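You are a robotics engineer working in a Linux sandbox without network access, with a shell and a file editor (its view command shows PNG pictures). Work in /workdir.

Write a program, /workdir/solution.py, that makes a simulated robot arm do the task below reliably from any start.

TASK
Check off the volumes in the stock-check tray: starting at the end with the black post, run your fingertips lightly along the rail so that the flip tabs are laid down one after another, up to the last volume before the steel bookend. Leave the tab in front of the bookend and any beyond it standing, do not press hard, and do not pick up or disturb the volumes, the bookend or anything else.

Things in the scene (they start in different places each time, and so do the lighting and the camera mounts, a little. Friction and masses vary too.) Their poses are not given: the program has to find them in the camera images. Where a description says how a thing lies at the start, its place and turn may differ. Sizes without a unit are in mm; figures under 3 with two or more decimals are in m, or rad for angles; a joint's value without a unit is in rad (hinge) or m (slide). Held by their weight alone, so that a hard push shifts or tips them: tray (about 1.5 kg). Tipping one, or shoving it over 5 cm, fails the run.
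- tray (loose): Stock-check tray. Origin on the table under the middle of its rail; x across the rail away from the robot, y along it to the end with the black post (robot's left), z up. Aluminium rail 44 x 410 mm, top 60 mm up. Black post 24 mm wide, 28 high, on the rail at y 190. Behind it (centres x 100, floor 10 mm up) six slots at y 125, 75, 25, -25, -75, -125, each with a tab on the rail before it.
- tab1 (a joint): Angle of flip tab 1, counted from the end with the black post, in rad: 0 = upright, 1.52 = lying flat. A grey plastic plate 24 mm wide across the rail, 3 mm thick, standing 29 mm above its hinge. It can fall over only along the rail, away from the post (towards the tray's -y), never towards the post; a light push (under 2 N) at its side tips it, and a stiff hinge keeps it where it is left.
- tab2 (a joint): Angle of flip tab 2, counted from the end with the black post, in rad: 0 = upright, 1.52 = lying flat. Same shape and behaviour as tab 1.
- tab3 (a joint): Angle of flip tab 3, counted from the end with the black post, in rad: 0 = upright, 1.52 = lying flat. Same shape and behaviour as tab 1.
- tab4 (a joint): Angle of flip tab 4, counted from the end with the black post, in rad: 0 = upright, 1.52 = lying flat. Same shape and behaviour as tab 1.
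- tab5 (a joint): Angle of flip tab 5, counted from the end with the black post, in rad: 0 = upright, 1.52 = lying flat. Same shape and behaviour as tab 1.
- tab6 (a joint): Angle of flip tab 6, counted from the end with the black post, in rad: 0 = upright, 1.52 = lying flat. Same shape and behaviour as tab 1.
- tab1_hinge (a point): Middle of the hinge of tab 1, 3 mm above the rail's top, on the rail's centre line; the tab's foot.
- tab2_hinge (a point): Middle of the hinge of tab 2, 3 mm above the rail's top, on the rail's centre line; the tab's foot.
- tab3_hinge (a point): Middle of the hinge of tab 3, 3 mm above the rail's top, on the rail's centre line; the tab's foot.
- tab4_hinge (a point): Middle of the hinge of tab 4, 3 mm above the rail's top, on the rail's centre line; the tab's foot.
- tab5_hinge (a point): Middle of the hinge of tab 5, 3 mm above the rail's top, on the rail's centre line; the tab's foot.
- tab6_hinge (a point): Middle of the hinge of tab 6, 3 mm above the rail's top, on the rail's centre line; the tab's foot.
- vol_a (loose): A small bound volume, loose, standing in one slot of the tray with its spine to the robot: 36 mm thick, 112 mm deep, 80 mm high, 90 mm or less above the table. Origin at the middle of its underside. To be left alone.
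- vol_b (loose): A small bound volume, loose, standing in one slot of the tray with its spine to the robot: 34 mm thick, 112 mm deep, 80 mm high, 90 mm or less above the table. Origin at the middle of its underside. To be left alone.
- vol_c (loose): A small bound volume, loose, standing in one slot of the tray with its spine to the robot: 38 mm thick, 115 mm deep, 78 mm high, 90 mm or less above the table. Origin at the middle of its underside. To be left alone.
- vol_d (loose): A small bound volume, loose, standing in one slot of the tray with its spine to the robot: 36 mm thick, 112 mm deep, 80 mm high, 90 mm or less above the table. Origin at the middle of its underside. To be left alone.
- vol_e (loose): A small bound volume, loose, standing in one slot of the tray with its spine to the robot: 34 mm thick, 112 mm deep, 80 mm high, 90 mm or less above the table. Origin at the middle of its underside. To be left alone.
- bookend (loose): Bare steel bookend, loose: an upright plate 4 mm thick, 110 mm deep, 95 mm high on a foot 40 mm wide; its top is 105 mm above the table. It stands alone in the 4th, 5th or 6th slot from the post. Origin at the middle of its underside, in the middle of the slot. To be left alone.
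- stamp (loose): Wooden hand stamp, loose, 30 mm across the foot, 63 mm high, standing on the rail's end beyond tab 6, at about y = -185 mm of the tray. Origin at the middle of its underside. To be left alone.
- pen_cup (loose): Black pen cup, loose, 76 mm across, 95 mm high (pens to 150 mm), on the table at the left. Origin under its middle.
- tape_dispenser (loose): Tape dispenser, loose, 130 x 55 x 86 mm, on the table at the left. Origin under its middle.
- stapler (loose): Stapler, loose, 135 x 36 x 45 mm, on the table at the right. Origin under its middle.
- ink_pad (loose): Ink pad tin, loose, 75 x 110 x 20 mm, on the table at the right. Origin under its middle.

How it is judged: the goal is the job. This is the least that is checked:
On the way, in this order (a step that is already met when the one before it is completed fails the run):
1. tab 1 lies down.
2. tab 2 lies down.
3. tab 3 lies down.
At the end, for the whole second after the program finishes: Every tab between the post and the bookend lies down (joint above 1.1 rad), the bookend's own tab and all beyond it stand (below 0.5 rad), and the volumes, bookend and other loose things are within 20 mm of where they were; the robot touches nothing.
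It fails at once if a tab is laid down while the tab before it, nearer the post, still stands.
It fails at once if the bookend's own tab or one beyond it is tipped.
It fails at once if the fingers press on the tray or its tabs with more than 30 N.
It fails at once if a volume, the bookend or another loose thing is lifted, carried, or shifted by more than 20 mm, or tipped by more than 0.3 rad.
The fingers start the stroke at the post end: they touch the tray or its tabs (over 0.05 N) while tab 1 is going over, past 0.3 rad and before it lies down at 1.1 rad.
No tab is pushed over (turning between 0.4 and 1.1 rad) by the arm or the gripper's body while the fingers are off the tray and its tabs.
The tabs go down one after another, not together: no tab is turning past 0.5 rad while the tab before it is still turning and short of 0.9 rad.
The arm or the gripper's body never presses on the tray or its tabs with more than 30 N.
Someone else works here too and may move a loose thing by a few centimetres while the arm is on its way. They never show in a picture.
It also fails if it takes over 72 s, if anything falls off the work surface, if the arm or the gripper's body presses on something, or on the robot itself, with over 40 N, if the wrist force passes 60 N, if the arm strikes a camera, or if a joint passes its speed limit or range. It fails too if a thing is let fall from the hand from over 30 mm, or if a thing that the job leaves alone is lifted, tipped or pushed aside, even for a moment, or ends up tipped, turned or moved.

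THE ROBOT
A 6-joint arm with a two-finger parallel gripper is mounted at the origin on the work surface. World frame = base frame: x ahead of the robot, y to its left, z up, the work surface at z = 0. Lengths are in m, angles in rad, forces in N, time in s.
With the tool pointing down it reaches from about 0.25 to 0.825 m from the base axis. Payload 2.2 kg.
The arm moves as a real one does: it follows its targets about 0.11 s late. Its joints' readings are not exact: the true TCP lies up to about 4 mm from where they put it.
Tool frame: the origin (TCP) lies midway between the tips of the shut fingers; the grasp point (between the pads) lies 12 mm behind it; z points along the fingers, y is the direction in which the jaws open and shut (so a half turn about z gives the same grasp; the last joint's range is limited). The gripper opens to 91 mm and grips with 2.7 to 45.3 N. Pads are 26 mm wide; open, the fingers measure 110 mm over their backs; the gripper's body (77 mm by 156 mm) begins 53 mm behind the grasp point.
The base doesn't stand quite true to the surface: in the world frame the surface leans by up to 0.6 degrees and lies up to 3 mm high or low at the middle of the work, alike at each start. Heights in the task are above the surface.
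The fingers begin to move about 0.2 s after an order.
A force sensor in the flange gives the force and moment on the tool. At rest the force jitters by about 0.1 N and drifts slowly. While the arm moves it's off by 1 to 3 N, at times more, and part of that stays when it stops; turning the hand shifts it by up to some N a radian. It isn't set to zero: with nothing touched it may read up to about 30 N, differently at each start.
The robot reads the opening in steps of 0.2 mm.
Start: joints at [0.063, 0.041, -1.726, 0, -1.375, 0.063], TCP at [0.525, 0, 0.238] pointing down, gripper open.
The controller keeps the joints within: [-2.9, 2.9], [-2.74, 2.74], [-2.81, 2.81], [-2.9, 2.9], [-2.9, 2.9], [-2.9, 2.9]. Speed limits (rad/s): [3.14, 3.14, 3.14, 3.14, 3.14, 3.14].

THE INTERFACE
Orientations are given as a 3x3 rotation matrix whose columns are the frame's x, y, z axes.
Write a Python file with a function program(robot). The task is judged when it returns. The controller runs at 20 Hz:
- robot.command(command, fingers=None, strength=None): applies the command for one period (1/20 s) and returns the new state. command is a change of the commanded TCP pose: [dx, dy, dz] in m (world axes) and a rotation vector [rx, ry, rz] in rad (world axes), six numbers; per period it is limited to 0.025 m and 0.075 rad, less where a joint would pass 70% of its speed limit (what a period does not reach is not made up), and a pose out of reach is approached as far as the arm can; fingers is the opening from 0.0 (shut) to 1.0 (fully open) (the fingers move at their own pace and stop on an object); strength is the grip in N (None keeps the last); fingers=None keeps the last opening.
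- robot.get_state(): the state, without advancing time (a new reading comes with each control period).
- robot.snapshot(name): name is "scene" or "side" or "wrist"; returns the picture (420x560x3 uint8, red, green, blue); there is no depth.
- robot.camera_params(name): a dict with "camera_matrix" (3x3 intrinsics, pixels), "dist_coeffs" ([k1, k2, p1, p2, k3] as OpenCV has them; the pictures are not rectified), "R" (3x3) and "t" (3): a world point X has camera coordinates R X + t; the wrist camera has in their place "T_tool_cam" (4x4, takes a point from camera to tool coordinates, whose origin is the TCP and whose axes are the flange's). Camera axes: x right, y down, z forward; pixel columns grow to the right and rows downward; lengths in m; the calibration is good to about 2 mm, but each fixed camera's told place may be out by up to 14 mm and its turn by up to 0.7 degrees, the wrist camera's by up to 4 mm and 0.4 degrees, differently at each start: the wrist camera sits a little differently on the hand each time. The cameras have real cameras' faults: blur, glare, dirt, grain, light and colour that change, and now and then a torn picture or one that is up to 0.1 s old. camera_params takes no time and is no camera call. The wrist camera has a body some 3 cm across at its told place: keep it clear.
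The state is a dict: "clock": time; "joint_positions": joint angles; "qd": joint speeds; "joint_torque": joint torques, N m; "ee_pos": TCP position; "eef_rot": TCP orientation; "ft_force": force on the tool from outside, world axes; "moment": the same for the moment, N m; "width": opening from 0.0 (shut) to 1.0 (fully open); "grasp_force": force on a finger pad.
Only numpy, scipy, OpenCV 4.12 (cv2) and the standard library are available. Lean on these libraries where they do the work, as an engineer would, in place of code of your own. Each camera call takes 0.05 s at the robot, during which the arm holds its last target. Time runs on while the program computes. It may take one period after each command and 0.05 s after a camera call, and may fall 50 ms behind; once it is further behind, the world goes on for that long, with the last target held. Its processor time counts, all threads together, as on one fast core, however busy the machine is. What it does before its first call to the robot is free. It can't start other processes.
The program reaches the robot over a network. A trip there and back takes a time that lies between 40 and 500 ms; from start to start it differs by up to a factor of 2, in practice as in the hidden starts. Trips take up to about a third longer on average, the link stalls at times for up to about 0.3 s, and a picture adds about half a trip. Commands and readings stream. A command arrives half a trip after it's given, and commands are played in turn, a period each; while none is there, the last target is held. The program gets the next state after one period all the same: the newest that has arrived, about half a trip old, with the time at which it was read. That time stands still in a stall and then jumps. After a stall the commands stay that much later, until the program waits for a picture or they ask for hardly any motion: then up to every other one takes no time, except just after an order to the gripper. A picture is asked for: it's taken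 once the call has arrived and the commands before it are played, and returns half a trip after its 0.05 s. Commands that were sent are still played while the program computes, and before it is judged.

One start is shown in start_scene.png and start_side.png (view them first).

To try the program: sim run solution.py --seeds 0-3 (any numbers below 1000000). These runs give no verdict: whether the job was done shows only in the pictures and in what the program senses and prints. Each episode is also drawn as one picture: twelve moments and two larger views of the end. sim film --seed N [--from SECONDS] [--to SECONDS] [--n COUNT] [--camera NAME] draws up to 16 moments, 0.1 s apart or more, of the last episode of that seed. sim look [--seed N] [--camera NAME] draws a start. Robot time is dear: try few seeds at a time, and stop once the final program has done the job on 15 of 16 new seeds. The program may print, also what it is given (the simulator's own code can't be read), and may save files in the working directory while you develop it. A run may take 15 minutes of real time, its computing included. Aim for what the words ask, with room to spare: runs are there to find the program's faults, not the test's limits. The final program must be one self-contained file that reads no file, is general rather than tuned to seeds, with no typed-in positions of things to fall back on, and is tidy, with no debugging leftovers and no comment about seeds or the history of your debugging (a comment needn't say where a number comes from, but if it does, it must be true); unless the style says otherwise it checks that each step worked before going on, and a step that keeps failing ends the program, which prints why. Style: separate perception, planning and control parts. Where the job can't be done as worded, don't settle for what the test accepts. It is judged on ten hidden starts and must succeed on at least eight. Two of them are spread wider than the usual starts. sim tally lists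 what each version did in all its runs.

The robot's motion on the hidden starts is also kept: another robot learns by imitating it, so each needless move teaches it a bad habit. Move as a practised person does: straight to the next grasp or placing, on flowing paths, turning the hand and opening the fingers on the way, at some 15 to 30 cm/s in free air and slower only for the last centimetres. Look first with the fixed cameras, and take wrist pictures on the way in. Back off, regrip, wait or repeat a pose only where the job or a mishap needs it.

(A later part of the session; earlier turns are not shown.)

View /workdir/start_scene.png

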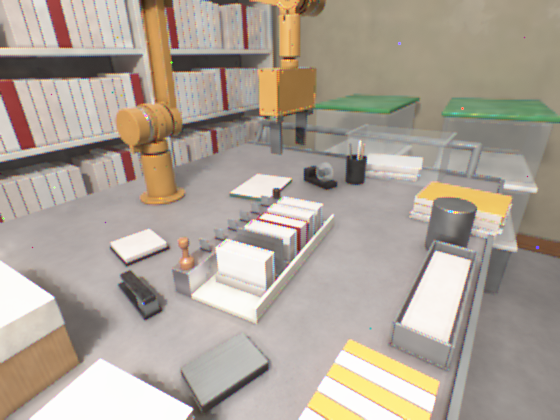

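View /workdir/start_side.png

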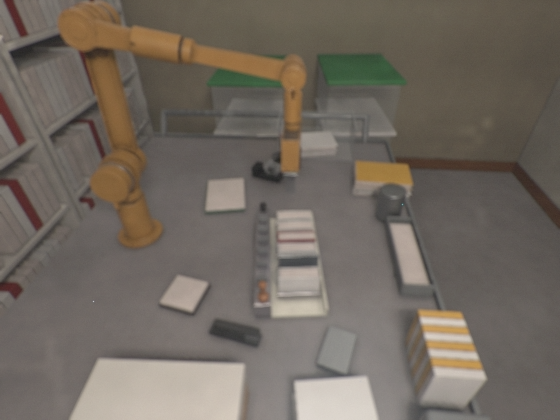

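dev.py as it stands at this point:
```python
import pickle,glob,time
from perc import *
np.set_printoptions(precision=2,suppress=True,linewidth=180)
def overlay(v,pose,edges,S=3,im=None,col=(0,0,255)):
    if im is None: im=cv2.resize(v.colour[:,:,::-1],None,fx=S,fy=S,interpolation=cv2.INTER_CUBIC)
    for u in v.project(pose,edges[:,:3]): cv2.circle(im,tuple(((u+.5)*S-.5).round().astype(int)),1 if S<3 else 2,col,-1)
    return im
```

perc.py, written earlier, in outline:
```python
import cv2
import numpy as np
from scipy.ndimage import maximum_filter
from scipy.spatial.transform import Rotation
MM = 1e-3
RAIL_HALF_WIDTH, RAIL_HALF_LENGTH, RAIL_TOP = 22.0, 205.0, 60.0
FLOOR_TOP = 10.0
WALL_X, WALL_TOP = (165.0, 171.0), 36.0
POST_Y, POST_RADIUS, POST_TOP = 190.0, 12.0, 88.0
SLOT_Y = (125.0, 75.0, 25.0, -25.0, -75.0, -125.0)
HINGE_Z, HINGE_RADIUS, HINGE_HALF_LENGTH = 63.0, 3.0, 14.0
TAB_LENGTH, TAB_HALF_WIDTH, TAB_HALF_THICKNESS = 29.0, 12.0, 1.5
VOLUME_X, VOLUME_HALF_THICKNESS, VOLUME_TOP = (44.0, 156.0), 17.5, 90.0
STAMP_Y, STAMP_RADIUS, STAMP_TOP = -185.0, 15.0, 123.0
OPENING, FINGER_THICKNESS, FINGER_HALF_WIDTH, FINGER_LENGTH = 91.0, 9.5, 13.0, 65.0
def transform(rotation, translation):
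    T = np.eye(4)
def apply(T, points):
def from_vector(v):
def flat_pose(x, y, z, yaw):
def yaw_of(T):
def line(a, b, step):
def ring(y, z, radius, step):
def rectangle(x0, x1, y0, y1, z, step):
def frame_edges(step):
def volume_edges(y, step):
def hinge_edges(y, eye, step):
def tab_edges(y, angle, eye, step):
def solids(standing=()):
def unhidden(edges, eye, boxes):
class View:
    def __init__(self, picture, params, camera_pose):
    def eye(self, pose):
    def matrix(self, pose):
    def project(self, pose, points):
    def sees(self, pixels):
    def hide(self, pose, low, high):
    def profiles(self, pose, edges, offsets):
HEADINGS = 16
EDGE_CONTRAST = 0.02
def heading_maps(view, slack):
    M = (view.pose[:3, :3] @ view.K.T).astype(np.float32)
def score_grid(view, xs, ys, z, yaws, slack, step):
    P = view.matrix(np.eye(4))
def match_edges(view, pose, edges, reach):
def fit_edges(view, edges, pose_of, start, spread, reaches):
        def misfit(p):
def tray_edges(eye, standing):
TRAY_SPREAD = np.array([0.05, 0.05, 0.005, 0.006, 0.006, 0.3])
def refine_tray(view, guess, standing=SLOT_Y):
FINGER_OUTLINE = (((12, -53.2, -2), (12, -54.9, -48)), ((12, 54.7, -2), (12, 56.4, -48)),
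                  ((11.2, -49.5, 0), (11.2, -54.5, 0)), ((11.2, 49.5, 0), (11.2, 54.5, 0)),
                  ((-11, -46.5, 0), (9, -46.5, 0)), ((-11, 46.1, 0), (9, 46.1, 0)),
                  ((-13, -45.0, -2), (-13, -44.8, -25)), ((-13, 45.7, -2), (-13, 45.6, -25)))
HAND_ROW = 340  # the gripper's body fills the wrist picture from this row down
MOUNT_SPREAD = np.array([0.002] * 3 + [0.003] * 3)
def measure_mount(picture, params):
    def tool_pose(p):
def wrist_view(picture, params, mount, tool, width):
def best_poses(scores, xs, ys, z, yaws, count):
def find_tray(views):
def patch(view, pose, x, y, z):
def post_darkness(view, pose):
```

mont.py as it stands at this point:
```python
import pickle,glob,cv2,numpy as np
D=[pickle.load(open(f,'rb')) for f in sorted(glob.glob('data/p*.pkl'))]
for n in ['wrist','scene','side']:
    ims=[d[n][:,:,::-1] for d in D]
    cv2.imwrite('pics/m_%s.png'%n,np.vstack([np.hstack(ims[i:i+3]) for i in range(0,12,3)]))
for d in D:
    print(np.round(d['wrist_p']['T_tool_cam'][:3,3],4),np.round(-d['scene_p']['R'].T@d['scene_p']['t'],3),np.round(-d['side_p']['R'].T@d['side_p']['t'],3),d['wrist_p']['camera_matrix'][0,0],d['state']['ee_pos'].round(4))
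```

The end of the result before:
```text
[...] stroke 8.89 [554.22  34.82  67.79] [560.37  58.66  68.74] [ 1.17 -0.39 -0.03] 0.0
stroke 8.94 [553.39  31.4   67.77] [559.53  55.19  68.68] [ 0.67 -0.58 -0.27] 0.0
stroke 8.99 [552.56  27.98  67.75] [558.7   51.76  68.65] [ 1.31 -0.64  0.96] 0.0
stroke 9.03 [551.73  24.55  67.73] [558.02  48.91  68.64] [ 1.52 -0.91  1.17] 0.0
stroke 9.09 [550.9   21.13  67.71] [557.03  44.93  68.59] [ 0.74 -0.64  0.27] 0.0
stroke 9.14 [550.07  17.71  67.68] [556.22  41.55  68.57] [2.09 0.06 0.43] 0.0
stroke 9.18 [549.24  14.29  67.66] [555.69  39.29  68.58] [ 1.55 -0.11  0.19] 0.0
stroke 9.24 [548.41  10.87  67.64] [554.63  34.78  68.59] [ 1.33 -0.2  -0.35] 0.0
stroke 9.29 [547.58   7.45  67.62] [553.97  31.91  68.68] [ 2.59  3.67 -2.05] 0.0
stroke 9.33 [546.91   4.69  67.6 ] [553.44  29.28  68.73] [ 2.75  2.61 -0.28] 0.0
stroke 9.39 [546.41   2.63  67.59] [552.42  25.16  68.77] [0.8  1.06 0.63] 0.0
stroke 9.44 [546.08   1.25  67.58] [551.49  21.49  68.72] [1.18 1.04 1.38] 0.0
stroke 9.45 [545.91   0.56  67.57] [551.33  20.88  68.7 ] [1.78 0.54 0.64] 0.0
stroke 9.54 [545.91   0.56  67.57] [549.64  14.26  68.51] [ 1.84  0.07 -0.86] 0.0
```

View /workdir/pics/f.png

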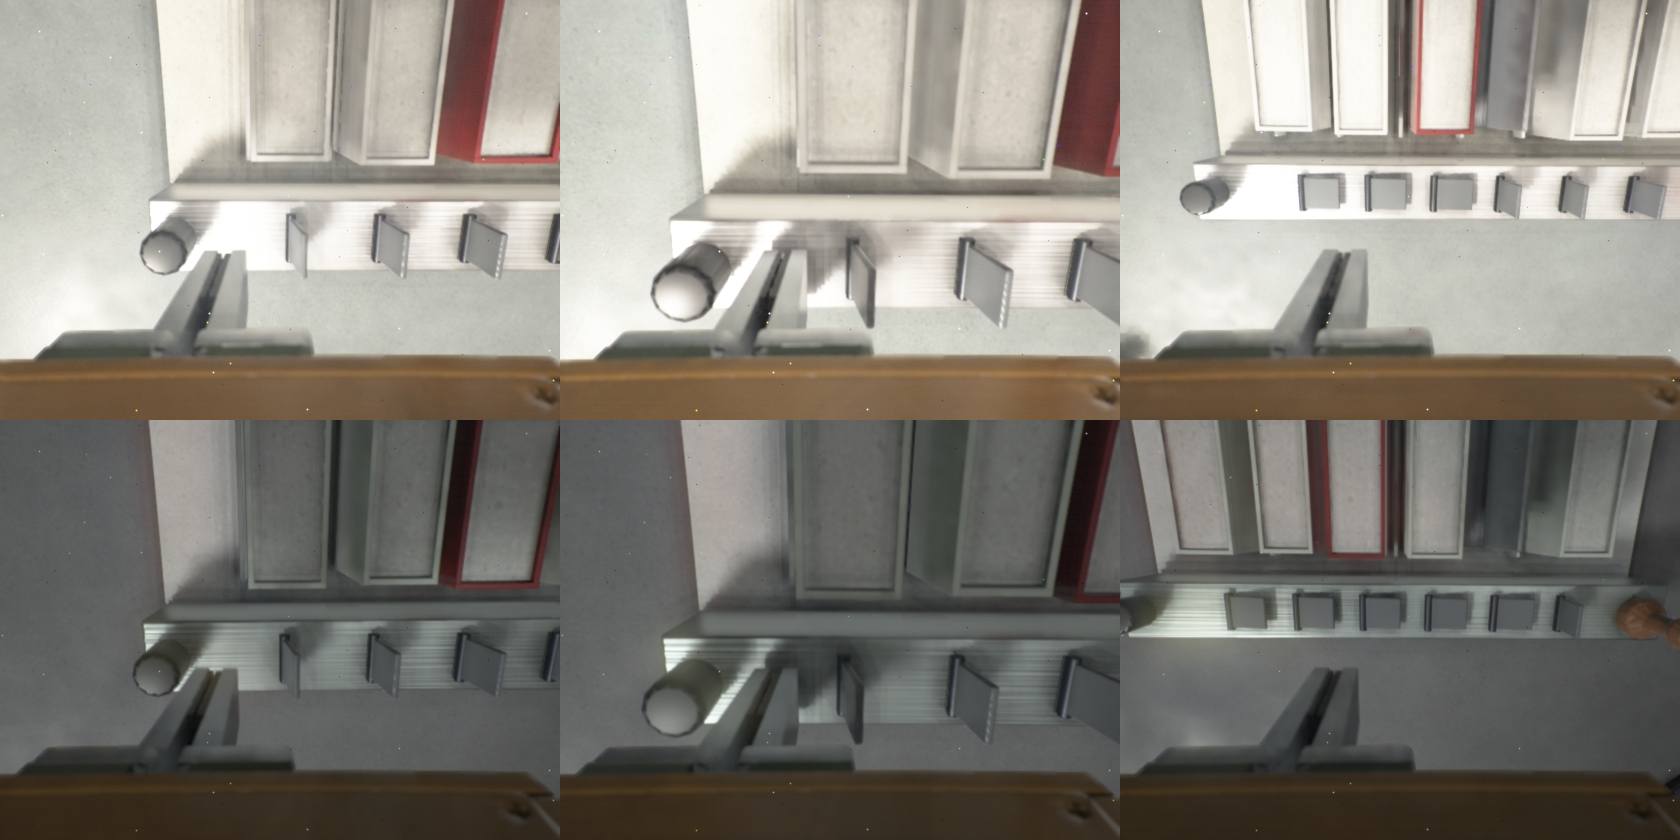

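```bash
cd /workdir; cat > t5.py <<'E'
from dev import *
import matplotlib;matplotlib.use('Agg');import matplotlib.pyplot as plt
E
python3 t5.py; cat > t5.py <<'E'
from dev import *
for h in('7a2b2c','366812'):
    L=pickle.load(open('data/e_%s.pkl'%h,'rb'));k=0
    for tag,c,s in L['log']:
        if tag=='stroke':
            k+=1
            if k<20 or k%4==0:print(tag,round(s['clock'],2),c*1e3,s['ee_pos']*1e3,s['qd']*100,s['joint_torque'][:3])
E
python3 t5.py
cat > t6.py <<'E'
from dev import *
L=pickle.load(open('data/e_366812.pkl','rb'));P=L['pics'];m,_=measure_mount(P[2][1],P[2][2]);ims=[]
T=flat_pose(.59,.013,0,.22)
for n,im,p,s in P[3:5]:
    v=wrist_view((255*(im/255.)**.7).astype(np.uint8),p,m,transform(s['eef_rot'],s['ee_pos']),0);T,q=track_tray(v,T)
    o=overlay(v,T,tray_edges(v.eye(T),SLOT_Y),4);o[cv2.resize(v.usable,None,fx=4,fy=4)==0]//=2;ims.append(o[600:1400,300:])
cv2.imwrite('pics/f.png',np.vstack(ims))
E
python3 t6.py
```

View /workdir/pics/f.png

```text
stroke 7.14 [582.28 150.5   68.53] [580.68 150.72  67.08] [ 0.   -0.21  0.61  0.04 -0.9  -0.08] [ -2.05 -28.52  19.36]
stroke 7.17 [581.95 149.13  68.53] [580.9  150.79  67.35] [-0.06 -0.36  1.96 -0.02 -0.27 -0.02] [ -2.1  -28.82  18.77]
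stroke 7.24 [581.45 147.06  68.51] [581.65 151.03  68.1 ] [ 0.05 -0.25  2.03 -0.12 -0.1   0.1 ] [ -2.21 -28.54  18.05]
stroke 7.29 [580.78 144.31  68.49] [582.06 151.16  68.54] [ 0.04 -0.17  1.26  0.01 -0.17  0.01] [ -2.32 -28.48  18.  ]
stroke 7.34 [579.95 140.89  68.47] [582.31 151.24  68.82] [ 0.04 -0.11  0.78  0.07 -0.15 -0.02] [ -2.44 -28.54  18.05]
stroke 7.39 [579.12 137.47  68.45] [582.42 151.28  68.98] [-0.06 -0.37 -0.01  0.06 -0.06 -0.03] [ -3.68 -29.19  17.82]
stroke 7.44 [578.29 134.04  68.43] [582.52 151.17  69.22] [-1.45 -1.34 -0.02 -0.12 -0.05 -0.01] [ -4.69 -30.    16.06]
stroke 7.49 [577.46 130.62  68.41] [582.87 150.5   69.81] [-3.66 -2.7   0.05  0.07 -0.02 -4.21] [ -4.65 -30.27  13.01]
stroke 7.53 [576.63 127.2   68.39] [583.37 149.52  70.62] [-5.06 -3.61 -0.12 -0.02  0.1  -5.33] [ -4.64 -30.24   9.66]
stroke 7.59 [575.8  123.78  68.36] [584.35 147.52  72.19] [-7.61 -5.56 -0.33 -0.08  0.46 -7.64] [ -4.9  -30.66   3.2 ]
stroke 7.62 [574.97 120.36  68.34] [584.66 145.87  73.03] [-9.02 -6.56 -5.05  0.06  0.07 -8.74] [ -4.71 -29.59   2.02]
stroke 7.69 [574.14 116.94  68.32] [583.37 141.35  73.19] [-10.54  -7.29 -11.68   0.01  -0.22  -9.83] [ -4.15 -28.74   3.22]
stroke 7.74 [573.31 113.51  68.3 ] [581.44 137.44  72.47] [-10.79  -7.21 -13.01  -0.14  -0.21 -10.22] [ -3.93 -28.76   4.23]
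stroke 7.79 [572.48 110.09  68.28] [579.75 133.58  71.62] [-10.87  -7.16 -12.73  -0.     5.12 -10.39] [ -3.83 -28.89   4.82]
stroke 7.84 [571.65 106.67  68.25] [578.65 130.03  70.97] [ -9.3   -7.27 -10.34  -0.93   5.32 -10.1 ] [ -4.02 -28.8    4.64]
stroke 7.89 [570.82 103.25  68.23] [577.84 126.86  70.67] [ -9.75  -7.26 -10.15  -0.21   3.47 -10.71] [ -5.6  -28.71   4.08]
stroke 7.94 [569.99  99.83  68.21] [576.77 123.41  70.43] [-10.67  -7.13 -10.02  -0.12   1.52 -10.67] [ -5.07 -28.11   3.87]
stroke 7.99 [569.16  96.41  68.19] [575.65 119.77  70.17] [-11.18  -6.9  -10.11   0.02   2.31 -10.72] [ -4.51 -27.92   4.04]
stroke 8.04 [568.33  92.99  68.17] [574.59 116.11  69.88] [-11.09  -6.68  -9.77  -0.03   2.52 -10.77] [ -4.22 -27.94   4.23]
stroke 8.08 [567.5   89.56  68.14] [573.75 113.09  69.64] [-11.13  -6.54  -9.5    0.05   2.5  -10.81] [ -4.1  -27.97   4.33]
stroke 8.29 [564.18  75.88  68.06] [570.15  98.9   69.08] [-10.13  -5.87  -7.58  -0.04   1.98 -10.53] [ -4.1  -27.82   4.35]
stroke 8.48 [560.86  62.19  67.97] [567.14  86.41  68.95] [-10.27  -5.74  -7.13  -0.08   1.66 -10.54] [ -4.09 -27.4    4.36]
stroke 8.69 [557.54  48.51  67.88] [563.99  73.1   69.12] [-12.02  -5.86  -7.41  -0.03   1.03 -11.41] [ -4.72 -26.62   3.86]
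stroke 8.89 [554.22  34.82  67.79] [560.37  58.66  68.74] [-11.72  -5.23  -6.97  -0.02   1.54 -11.57] [ -4.04 -26.76   4.38]
stroke 9.09 [550.9   21.13  67.71] [557.03  44.93  68.59] [-11.76  -4.93  -6.4   -0.08   1.16 -11.83] [ -3.89 -26.64   4.54]
stroke 9.29 [547.58   7.45  67.62] [553.97  31.91  68.68] [-10.16  -4.41  -5.84  -0.44   2.14 -12.54] [ -6.5  -25.95   4.05]
stroke 9.45 [545.91   0.56  67.57] [551.33  20.88  68.7 ] [-12.85  -4.21  -5.79   0.05   1.02 -12.17] [ -4.31 -25.72   4.16]
stroke 7.31 [556.06 162.35  69.93] [554.91 162.37  69.02] [ 0.03 -0.47  2.34 -0.07 -0.49  0.06] [ -3.29 -27.25  17.98]
stroke 7.37 [556.38 160.95  69.93] [555.45 162.56  69.65] [-0.   -0.46  1.37  0.03 -0.26 -0.02] [ -3.29 -27.18  17.91]
stroke 7.42 [556.87 158.86  69.91] [555.74 162.66  70.  ] [ 0.   -0.16  0.86  0.01 -0.37 -0.09] [ -3.27 -27.23  17.99]
stroke 7.47 [557.52 156.07  69.9 ] [555.91 162.73  70.22] [-0.04 -0.11  0.71 -0.02 -0.42  0.11] [ -3.28 -27.27  18.07]
stroke 7.51 [558.32 152.62  69.88] [556.01 162.76  70.35] [ 0.06 -0.1   0.29  0.02 -0.13 -0.01] [ -3.86 -27.34  18.09]
stroke 7.57 [559.12 149.18  69.86] [556.14 162.63  70.46] [-1.63 -0.2   0.15 -0.15 -0.16 -2.57] [ -4.64 -27.43  18.05]
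stroke 7.61 [559.92 145.73  69.84] [556.33 162.09  70.53] [-3.09 -0.23 -0.13 -0.16 -0.   -3.42] [ -4.52 -27.44  18.06]
stroke 7.65 [560.72 142.28  69.82] [556.61 161.19  70.6 ] [-4.84 -0.33 -0.15  0.05  0.02 -5.21] [ -4.83 -27.51  17.84]
stroke 7.72 [561.52 138.83  69.8 ] [557.35 158.79  70.76] [-8.25 -0.51 -0.01  0.02  0.11 -8.48] [ -5.08 -27.49  17.27]
stroke 7.76 [562.32 135.39  69.78] [558.   156.62  70.89] [-10.41  -0.6   -0.04  -0.12  -0.28 -10.27] [ -4.89 -27.45  16.81]
stroke 7.82 [563.12 131.94  69.76] [559.08 152.95  71.1 ] [-12.01  -0.57   0.03   0.12   0.11 -11.58] [ -4.34 -27.35  16.14]
stroke 7.86 [563.92 128.49  69.74] [559.9  150.09  71.23] [-12.47  -0.54   0.01  -0.07  -0.18 -11.87] [ -4.04 -27.31  15.64]
stroke 7.92 [564.73 125.04  69.72] [561.03 146.01  71.39] [-12.13  -0.41   0.04  -0.1   -0.03 -11.32] [ -3.4  -27.25  14.95]
stroke 7.96 [565.53 121.6   69.7 ] [561.75 143.3   71.47] [-11.32  -0.23  -0.08   4.52   0.48 -10.33] [ -3.85 -27.27  14.46]
stroke 8.02 [566.33 118.15  69.68] [562.53 140.07  71.46] [-10.86  -0.13   0.21   1.15  -0.01 -12.16] [ -5.6  -27.83  13.78]
stroke 8.06 [567.13 114.7   69.66] [563.19 137.4   71.46] [-11.81  -0.03   0.05  -0.07   0.27 -12.2 ] [ -5.41 -27.88  13.33]
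stroke 8.12 [567.93 111.25  69.64] [564.17 133.36  71.46] [-12.59  -0.01   0.1   -0.11   0.05 -12.36] [ -4.75 -27.82  12.75]
stroke 8.17 [568.73 107.8   69.62] [565.01 129.76  71.47] [-12.73   0.05  -0.15  -0.04   0.28 -12.31] [ -4.37 -27.64  12.31]
stroke 8.22 [569.53 104.36  69.6 ] [565.82 126.16  71.47] [-12.74   0.04  -0.13   0.08   0.06 -12.25] [ -4.21 -27.33  11.95]
stroke 8.27 [570.33 100.91  69.58] [566.61 122.59  71.47] [-12.51   0.    -0.03   0.03   0.1  -12.35] [ -4.11 -26.84  11.68]
stroke 8.45 [573.53  87.12  69.51] [569.24 109.71  71.46] [-12.25   0.06  -0.08  -0.08  -0.05 -12.4 ] [ -3.95 -23.3   11.72]
stroke 8.67 [576.74  73.33  69.43] [571.91  94.69  71.45] [-12.28  -0.08   0.11   1.55   0.05 -12.27] [ -3.9  -14.28  14.68]
stroke 8.85 [579.94  59.54  69.35] [573.72  82.28  70.82] [-12.6    2.73   1.67  -0.11   0.07 -12.33] [-4.59 -9.12 19.13]
stroke 9.07 [583.14  45.75  69.27] [578.38  67.08  70.32] [-12.27   2.65   3.06   0.01   0.24 -12.22] [ -4.03 -10.09  18.14]
stroke 9.27 [586.35  31.96  69.19] [581.71  53.28  70.05] [-12.07   2.41   2.99   0.11  -0.83 -12.25] [ -4.04 -10.15  18.3 ]
stroke 9.47 [589.55  18.17  69.11] [584.72  40.15  69.86] [-11.73   2.6    3.49  -0.24  -0.56 -12.19] [ -5.66 -10.33  18.58]
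stroke 9.67 [592.75   4.38  69.03] [588.28  25.83  70.07] [-12.3    3.03   3.68   0.1   -0.69 -12.04] [ -4.11 -10.09  18.22]
stroke 9.85 [595.96  -9.42  68.95] [591.12  12.99  69.89] [-11.79   3.34   4.15  -0.12  -1.04 -11.97] [ -4.   -10.29  18.34]
stroke 10.05 [599.16 -23.21  68.88] [594.3   -0.71  69.81] [-11.62   3.65   4.74   0.11  -0.95 -11.79] [ -4.03 -10.4   18.35]
stroke 10.27 [602.36 -37.    68.8 ] [597.79 -15.22  69.73] [-12.29   3.96   5.63  -0.1   -0.97 -11.71] [ -4.45 -10.42  18.34]
stroke 10.47 [605.57 -50.79  68.72] [601.04 -29.55  69.7 ] [-11.67   4.54   5.64   0.07  -1.19 -11.66] [ -4.03 -10.69  18.45]
stroke 10.66 [608.77 -64.58  68.64] [604.02 -42.79  69.53] [-11.13   4.82   6.07  -0.08  -1.47 -11.51] [ -3.88 -11.01  18.58]
stroke 10.87 [611.97 -78.37  68.56] [607.08 -56.41  69.28] [-10.63   5.21   6.47  -0.26  -1.9  -11.34] [ -5.97 -11.44  19.2 ]
stroke 11.07 [613.59 -85.34  68.52] [610.74 -70.76  69.57] [-11.51   5.49   7.31  -0.    -1.89 -11.17] [ -4.11 -11.12  18.49]
Traceback (most recent call last):
  File "/workdir/t5.py", line 2, in <module>
    import matplotlib;matplotlib.use('Agg');import matplotlib.pyplot as plt
    ^^^^^^^^^^^^^^^^^
ModuleNotFoundError: No module named 'matplotlib'
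```

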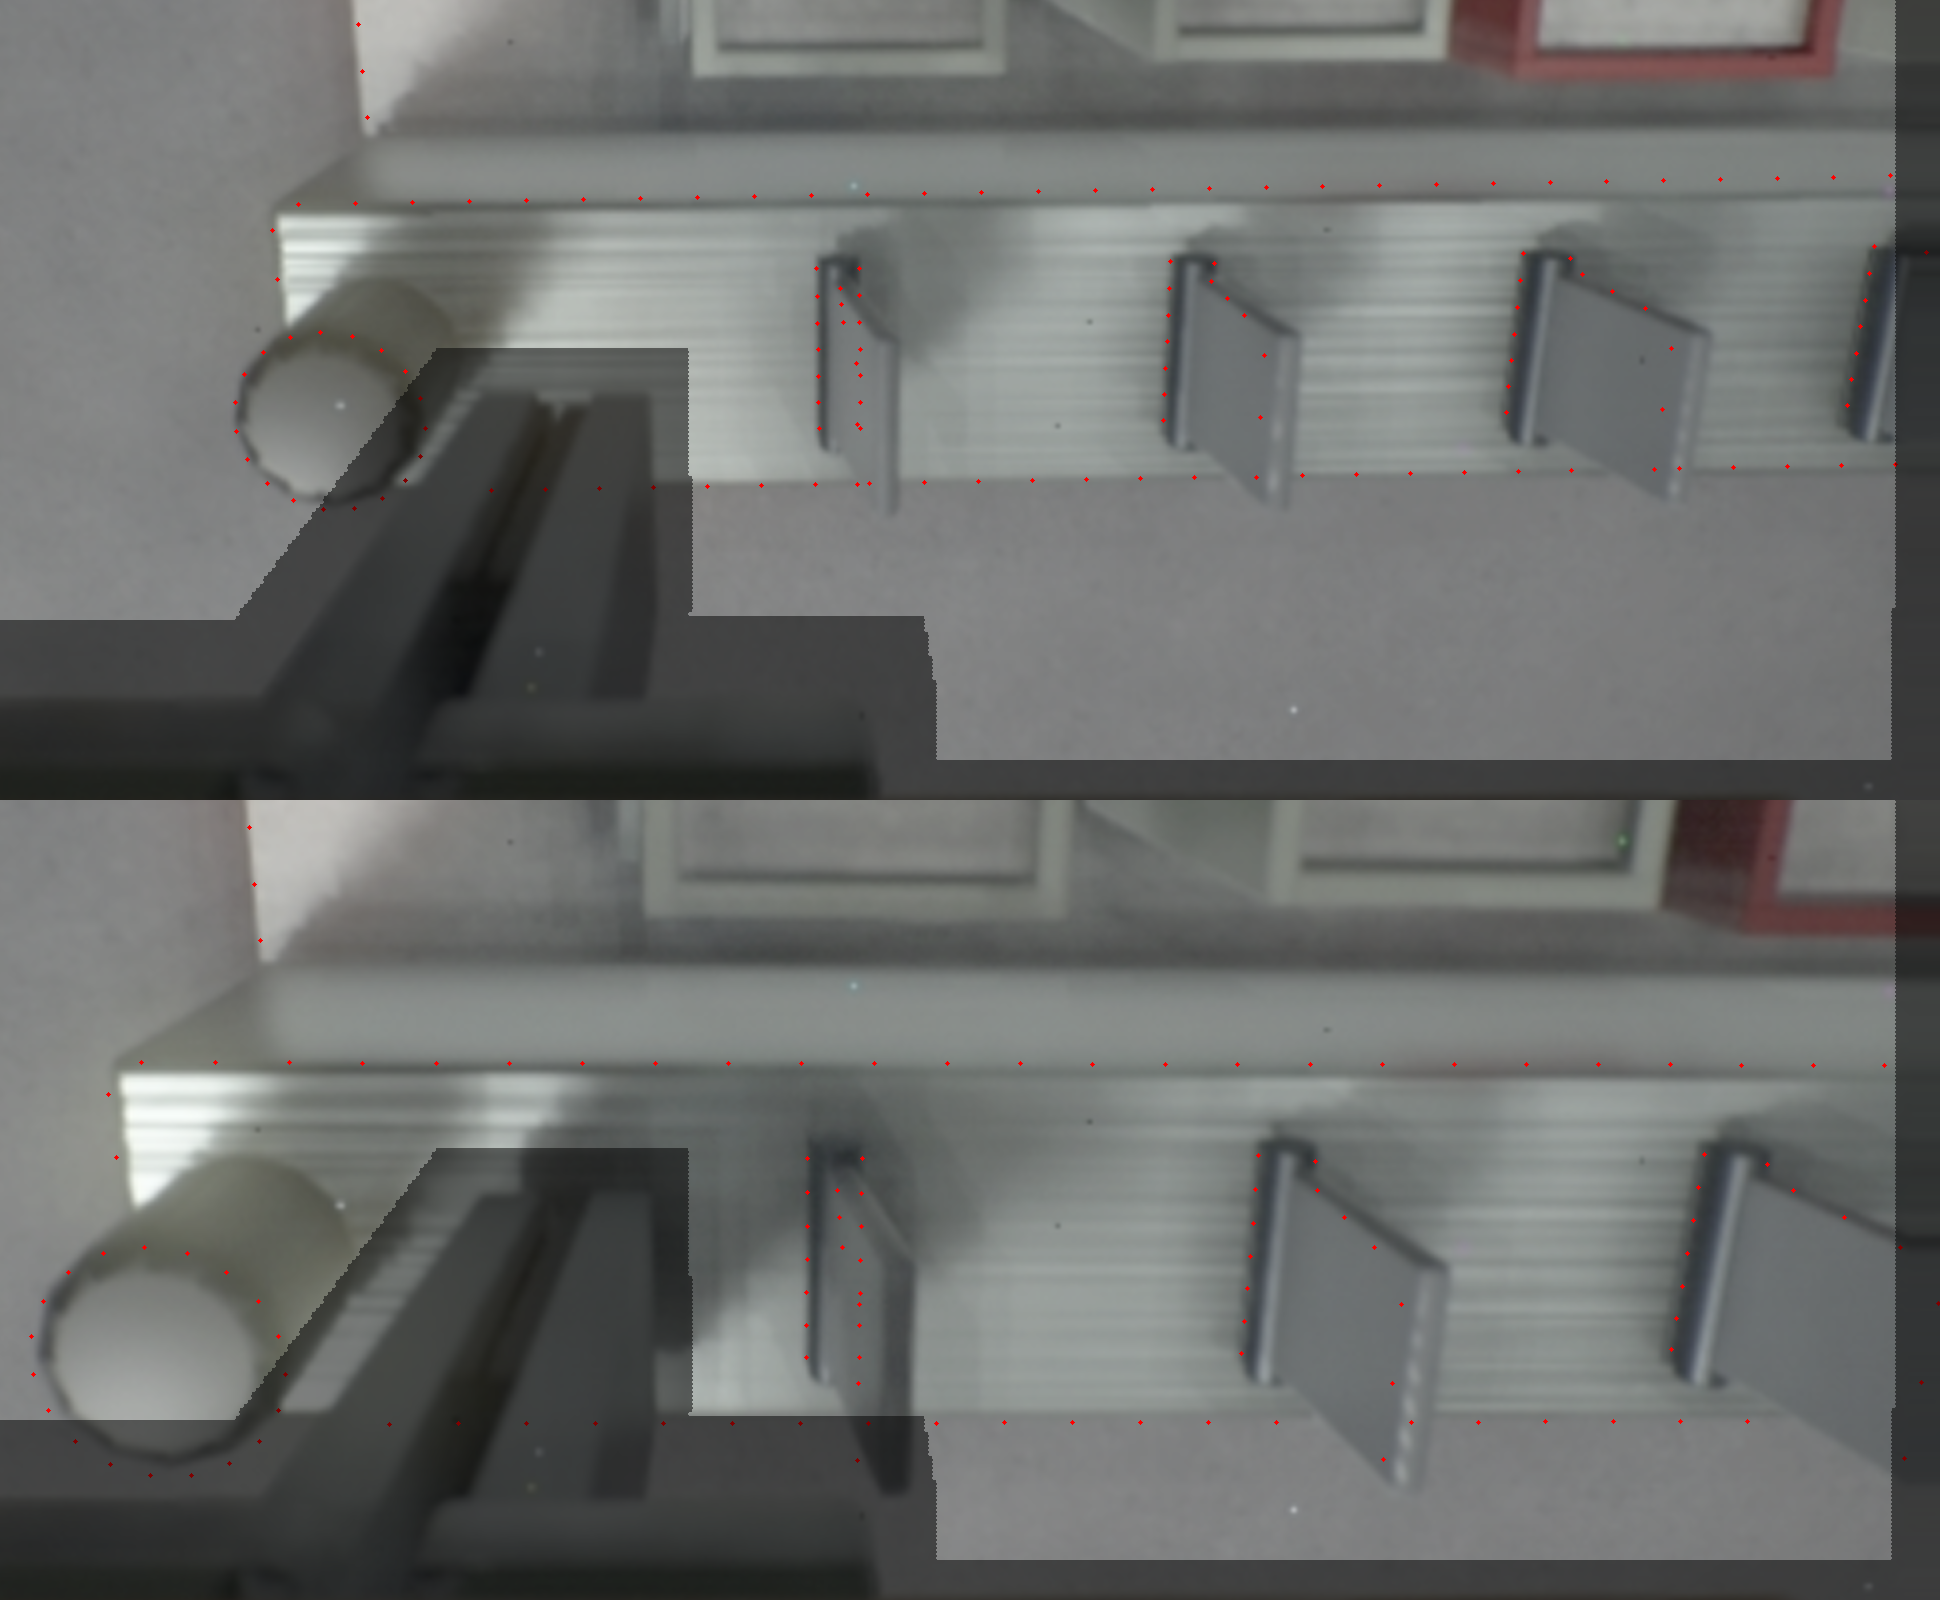

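```bash
cd /workdir; cat > data.py <<'E'
from dev import *
def load():
    out=[]
    for f in sorted(glob.glob('data/p*.pkl'))[2:]:
        d=pickle.load(open(f,'rb'));out.append((f,[(n,d[n],d[n+'_p'],d['state']) for n in('scene','side','wrist')]))
    for f in sorted(glob.glob('data/e_*.pkl')): out.append((f,pickle.load(open(f,'rb'))['pics']))
    return out
E
cat > t7.py <<'E'
from data import *
from scipy.optimize import least_squares
O=[]
for f,P in load():
    g=find_tray([View(im,p,np.linalg.inv(transform(p['R'],p['t']))) for n,im,p,s in P[:2]]);m,_=measure_mount(P[2][1],P[2][2])
    for n,im,p,s in P[2:]:
        v=wrist_view(im,p,m,transform(s['eef_rot'],s['ee_pos']),s['width']);T,q=track_tray(v,g);O.append([v,T,f])
names='near far end+ end- floor+ floor- wall0 wall1 walltop hr hend pr py crease'.split()
g=np.array([-21,21,204,-204,205,-205,165,171,36,3,14,11.5,190,22.])
def model(g,eye):
    import perc;perc.HINGE_RADIUS=g[9]
    L=lambda a,b,n:line(a,b,np.linalg.norm(np.subtract(a,b))/n)
    a=np.linspace(0,2*np.pi,18,endpoint=False);z=0*a
    parts=[L((g[0],-200,60),(g[0],200,60),50),L((g[1],-200,60),(g[1],200,60),50),L((-20,g[2],60),(20,g[2],60),6),L((-20,g[3],60),(20,g[3],60),6),
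     L((24,g[4],10),(162,g[4],10),18),L((24,g[5],10),(162,g[5],10),18),L((g[6],-200,g[8]),(g[6],200,g[8]),25),L((g[7],-200,g[8]),(g[7],200,g[8]),25),
     L((165,205,g[8]),(171,205,g[8]),1),L((165,-205,g[8]),(171,-205,g[8]),1),
     np.vstack([hinge_edges(y,eye,4) for y in SLOT_Y]),np.vstack([L((g[10],y-2,64),(g[10],y+2,64),2) for y in SLOT_Y]),
     np.c_[g[11]*np.cos(a)*MM,(g[12]+g[11]*np.sin(a))*MM,z+.088,-np.sin(a),np.cos(a),z]]
    return np.vstack(parts),np.concatenate([[i]*len(p) for i,p in enumerate(parts)])
for it in range(4):
    M=[]
    for o in O:
        v,T,_=o;eye=v.eye(T);E,lab=model(g,eye);Ev=unhidden(E,eye,solids(SLOT_Y))
        q,ql=fit_edges(v,Ev,lambda p:T@from_vector(p),np.zeros(6),TRAY_SPREAD,(8,6,6,4,4,3,2));T=o[1]=T@from_vector(q)
        P,f,n,w=match_edges(v,T,Ev,3);idx=np.array([np.argmin(np.abs(E[:,:3]-p).sum(1)) for p in P]);M.append((eye,idx,f,n,w,ql))
    def res(x):
        r=[]
        for (v,T,_),q,(eye,i,f,n,w,_) in zip(O,x[14:].reshape(-1,6)*1e-3,M):
            r+= [np.sqrt(w)*((v.project(T@from_vector(q),model(x[:14],eye)[0][i,:3])-f)*n).sum(1),(T@from_vector(q))[:2,2]*30]
        return np.concatenate(r+[(x[:14]-g)*.05])
    from scipy.sparse import lil_matrix
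    N=len(res(np.r_[g,np.zeros(6*len(O))]));S=lil_matrix((N,14+6*len(O)));S[:,:14]=1;k=0
    for j,mm in enumerate(M): S[k:k+len(mm[1])+2,14+6*j:20+6*j]=1;k+=len(mm[1])+2
    r=least_squares(res,np.r_[g,np.zeros(6*len(O))],loss='cauchy',f_scale=.5,jac_sparsity=S,max_nfev=15);g=r.x[:14];print(dict(zip(names,g.round(2).tolist())))
    for o,q in zip(O,r.x[14:].reshape(-1,6)*1e-3):o[1]=o[1]@from_vector(q)
for (v,T,f),(eye,i,fo,n,w,ql) in zip(O,M):
    E,lab=model(g,eye);rr=((v.project(T,E[i,:3])-fo)*n).sum(1)
    print(f[5:11],T[:3,3]*1e3,T[:2,2]*1e3,round(ql,2),np.array([np.median(rr[lab[i]==k]) if (lab[i]==k).any() else np.nan for k in range(13)]).round(1))
E
OMP_NUM_THREADS=1 python3 t7.py
```

```text
{'near': -21.0, 'far': 20.67, 'end+': 203.9, 'end-': -203.84, 'floor+': 205.3, 'floor-': -205.01, 'wall0': 164.5, 'wall1': 171.74, 'walltop': 35.99, 'hr': 3.17, 'hend': 14.37, 'pr': 11.28, 'py': 189.88, 'crease': 22.0}
{'near': -21.0, 'far': 20.52, 'end+': 203.87, 'end-': -203.71, 'floor+': 205.46, 'floor-': -205.1, 'wall0': 164.45, 'wall1': 171.87, 'walltop': 35.89, 'hr': 3.25, 'hend': 14.39, 'pr': 11.23, 'py': 189.99, 'crease': 22.0}
{'near': -21.03, 'far': 20.46, 'end+': 203.86, 'end-': -203.64, 'floor+': 205.47, 'floor-': -205.17, 'wall0': 164.49, 'wall1': 171.95, 'walltop': 35.86, 'hr': 3.25, 'hend': 14.41, 'pr': 11.25, 'py': 190.08, 'crease': 22.0}
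{'near': -21.05, 'far': 20.43, 'end+': 203.88, 'end-': -203.59, 'floor+': 205.48, 'floor-': -205.25, 'wall0': 164.52, 'wall1': 172.0, 'walltop': 35.83, 'hr': 3.25, 'hend': 14.39, 'pr': 11.24, 'py': 190.14, 'crease': 22.0}
p02_2e [590.33  13.79   0.18] [  0.31 -14.75] 0.92 [-0.1  0.4  0.  -0.2  0.   0.6  nan  nan  nan  nan  0.  -0.2 -1.4]
p03_c9 [583.1  -10.81   0.12] [ -8.3 -14.4] 0.81 [-0.2  0.6  0.3 -0.6 -0.1  0.   nan  nan  nan  nan -0.  -0.7 -0.6]
p04_83 [453.92 -23.86  -0.61] [ -5.05 -15.52] 0.81 [-0.1 -0.  -0.2 -0.3 -0.   0.  -0.7  0.2  0.  -0.6 -0.1  0.3 -0.9]
p05_d1 [553.78  39.66   0.66] [-3.58 -9.75] 0.63 [ 1.6 -0.1  nan  0.   nan -0.   nan  nan  nan  nan -0.   2.3  nan]
p06_7c [533.88 -94.63   3.24] [-4.09 -2.25] 0.68 [ 0.2 -0.2  0.5  nan -0.   nan  nan  nan  nan  nan -0.3 -0.1 -0.3]
p07_27 [457.2   35.02   0.99] [ -2.51 -11.29] 0.77 [-0.2  1.   nan -1.1 -0.  -0.  -0.3  0.1  nan -0.3 -0.   0.1  nan]
p08_6f [490.26 -31.06  -0.31] [ -7.05 -10.79] 0.85 [-0.1  0.1 -1.3  0.1  0.1 -0.1  0.2  0.  -0.1  nan  0.  -0.   nan]
p09_b2 [501.63  20.63  -0.12] [-16.76 -13.23] 0.89 [ 0.1  0.   nan  0.5 -0.  -0.   1.9 -0.1  nan  nan  0.  -0.1  0.4]
p10_52 [531.81  35.48  -0.  ] [ -9.91 -13.89] 0.91 [-0.1  0.1  nan -0.8 -0.  -0.   0.9 -0.2  nan  0.1  0.   0.   nan]
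p11_a7 [436.73  14.08   0.43] [-4.04 -7.93] 0.88 [ 0.3 -0.6 -0.7  nan  0.  -0.1  0.3 -0.2  0.  -0.3  0.1  0.6 -0.3]
e_3668 [590.34  13.77   0.33] [ -0.19 -14.02] 0.91 [-0.1  0.4 -0.   nan -0.   0.5  nan  nan  nan  nan -0.  -0.2 -1.3]
e_3668 [589.43  12.4   -0.63] [  2.9  -11.67] 0.8 [ 0.7 -0.2 -0.1  nan  0.   nan  nan  nan  nan  nan  0.   0.1  0.7]
e_3668 [589.85  12.15   0.51] [  2.91 -12.77] 0.65 [ 1.  -0.2  0.1  nan  0.   nan  nan  nan  nan  nan  0.1  0.2  3.1]
e_3668 [590.57  13.13   0.4 ] [ -6.46 -10.67] 0.82 [ 0.  -0.   nan  1.6  0.1  0.1  nan  nan  nan  nan -0.2  0.1 -2. ]
e_7a2b [546.01   2.41   0.14] [-10.82 -14.69] 0.87 [-0.2  0.3 -0.  -0.2 -0.1  0.   0.3 -1.3  nan -0.4  0.  -0.  -0.9]
e_7a2b [544.92   2.04  -2.19] [ -6.51 -19.28] 0.84 [ 0.5 -0.1 -0.2  nan  0.   nan  nan  nan  nan  nan  0.   0.1  0.7]
e_7a2b [543.98   3.37  -2.52] [6.3  1.54] 0.48 [-0.9  0.1  0.3  nan  0.1  nan  nan  nan  nan  nan  0.1 -0.  -1.1]
e_7a2b [545.24   2.72  -1.33] [ -6.58 -18.91] 0.8 [ 0.   0.  -0.1  nan -0.   nan  nan  nan  nan  nan -0.  -0.1 -0.4]
```

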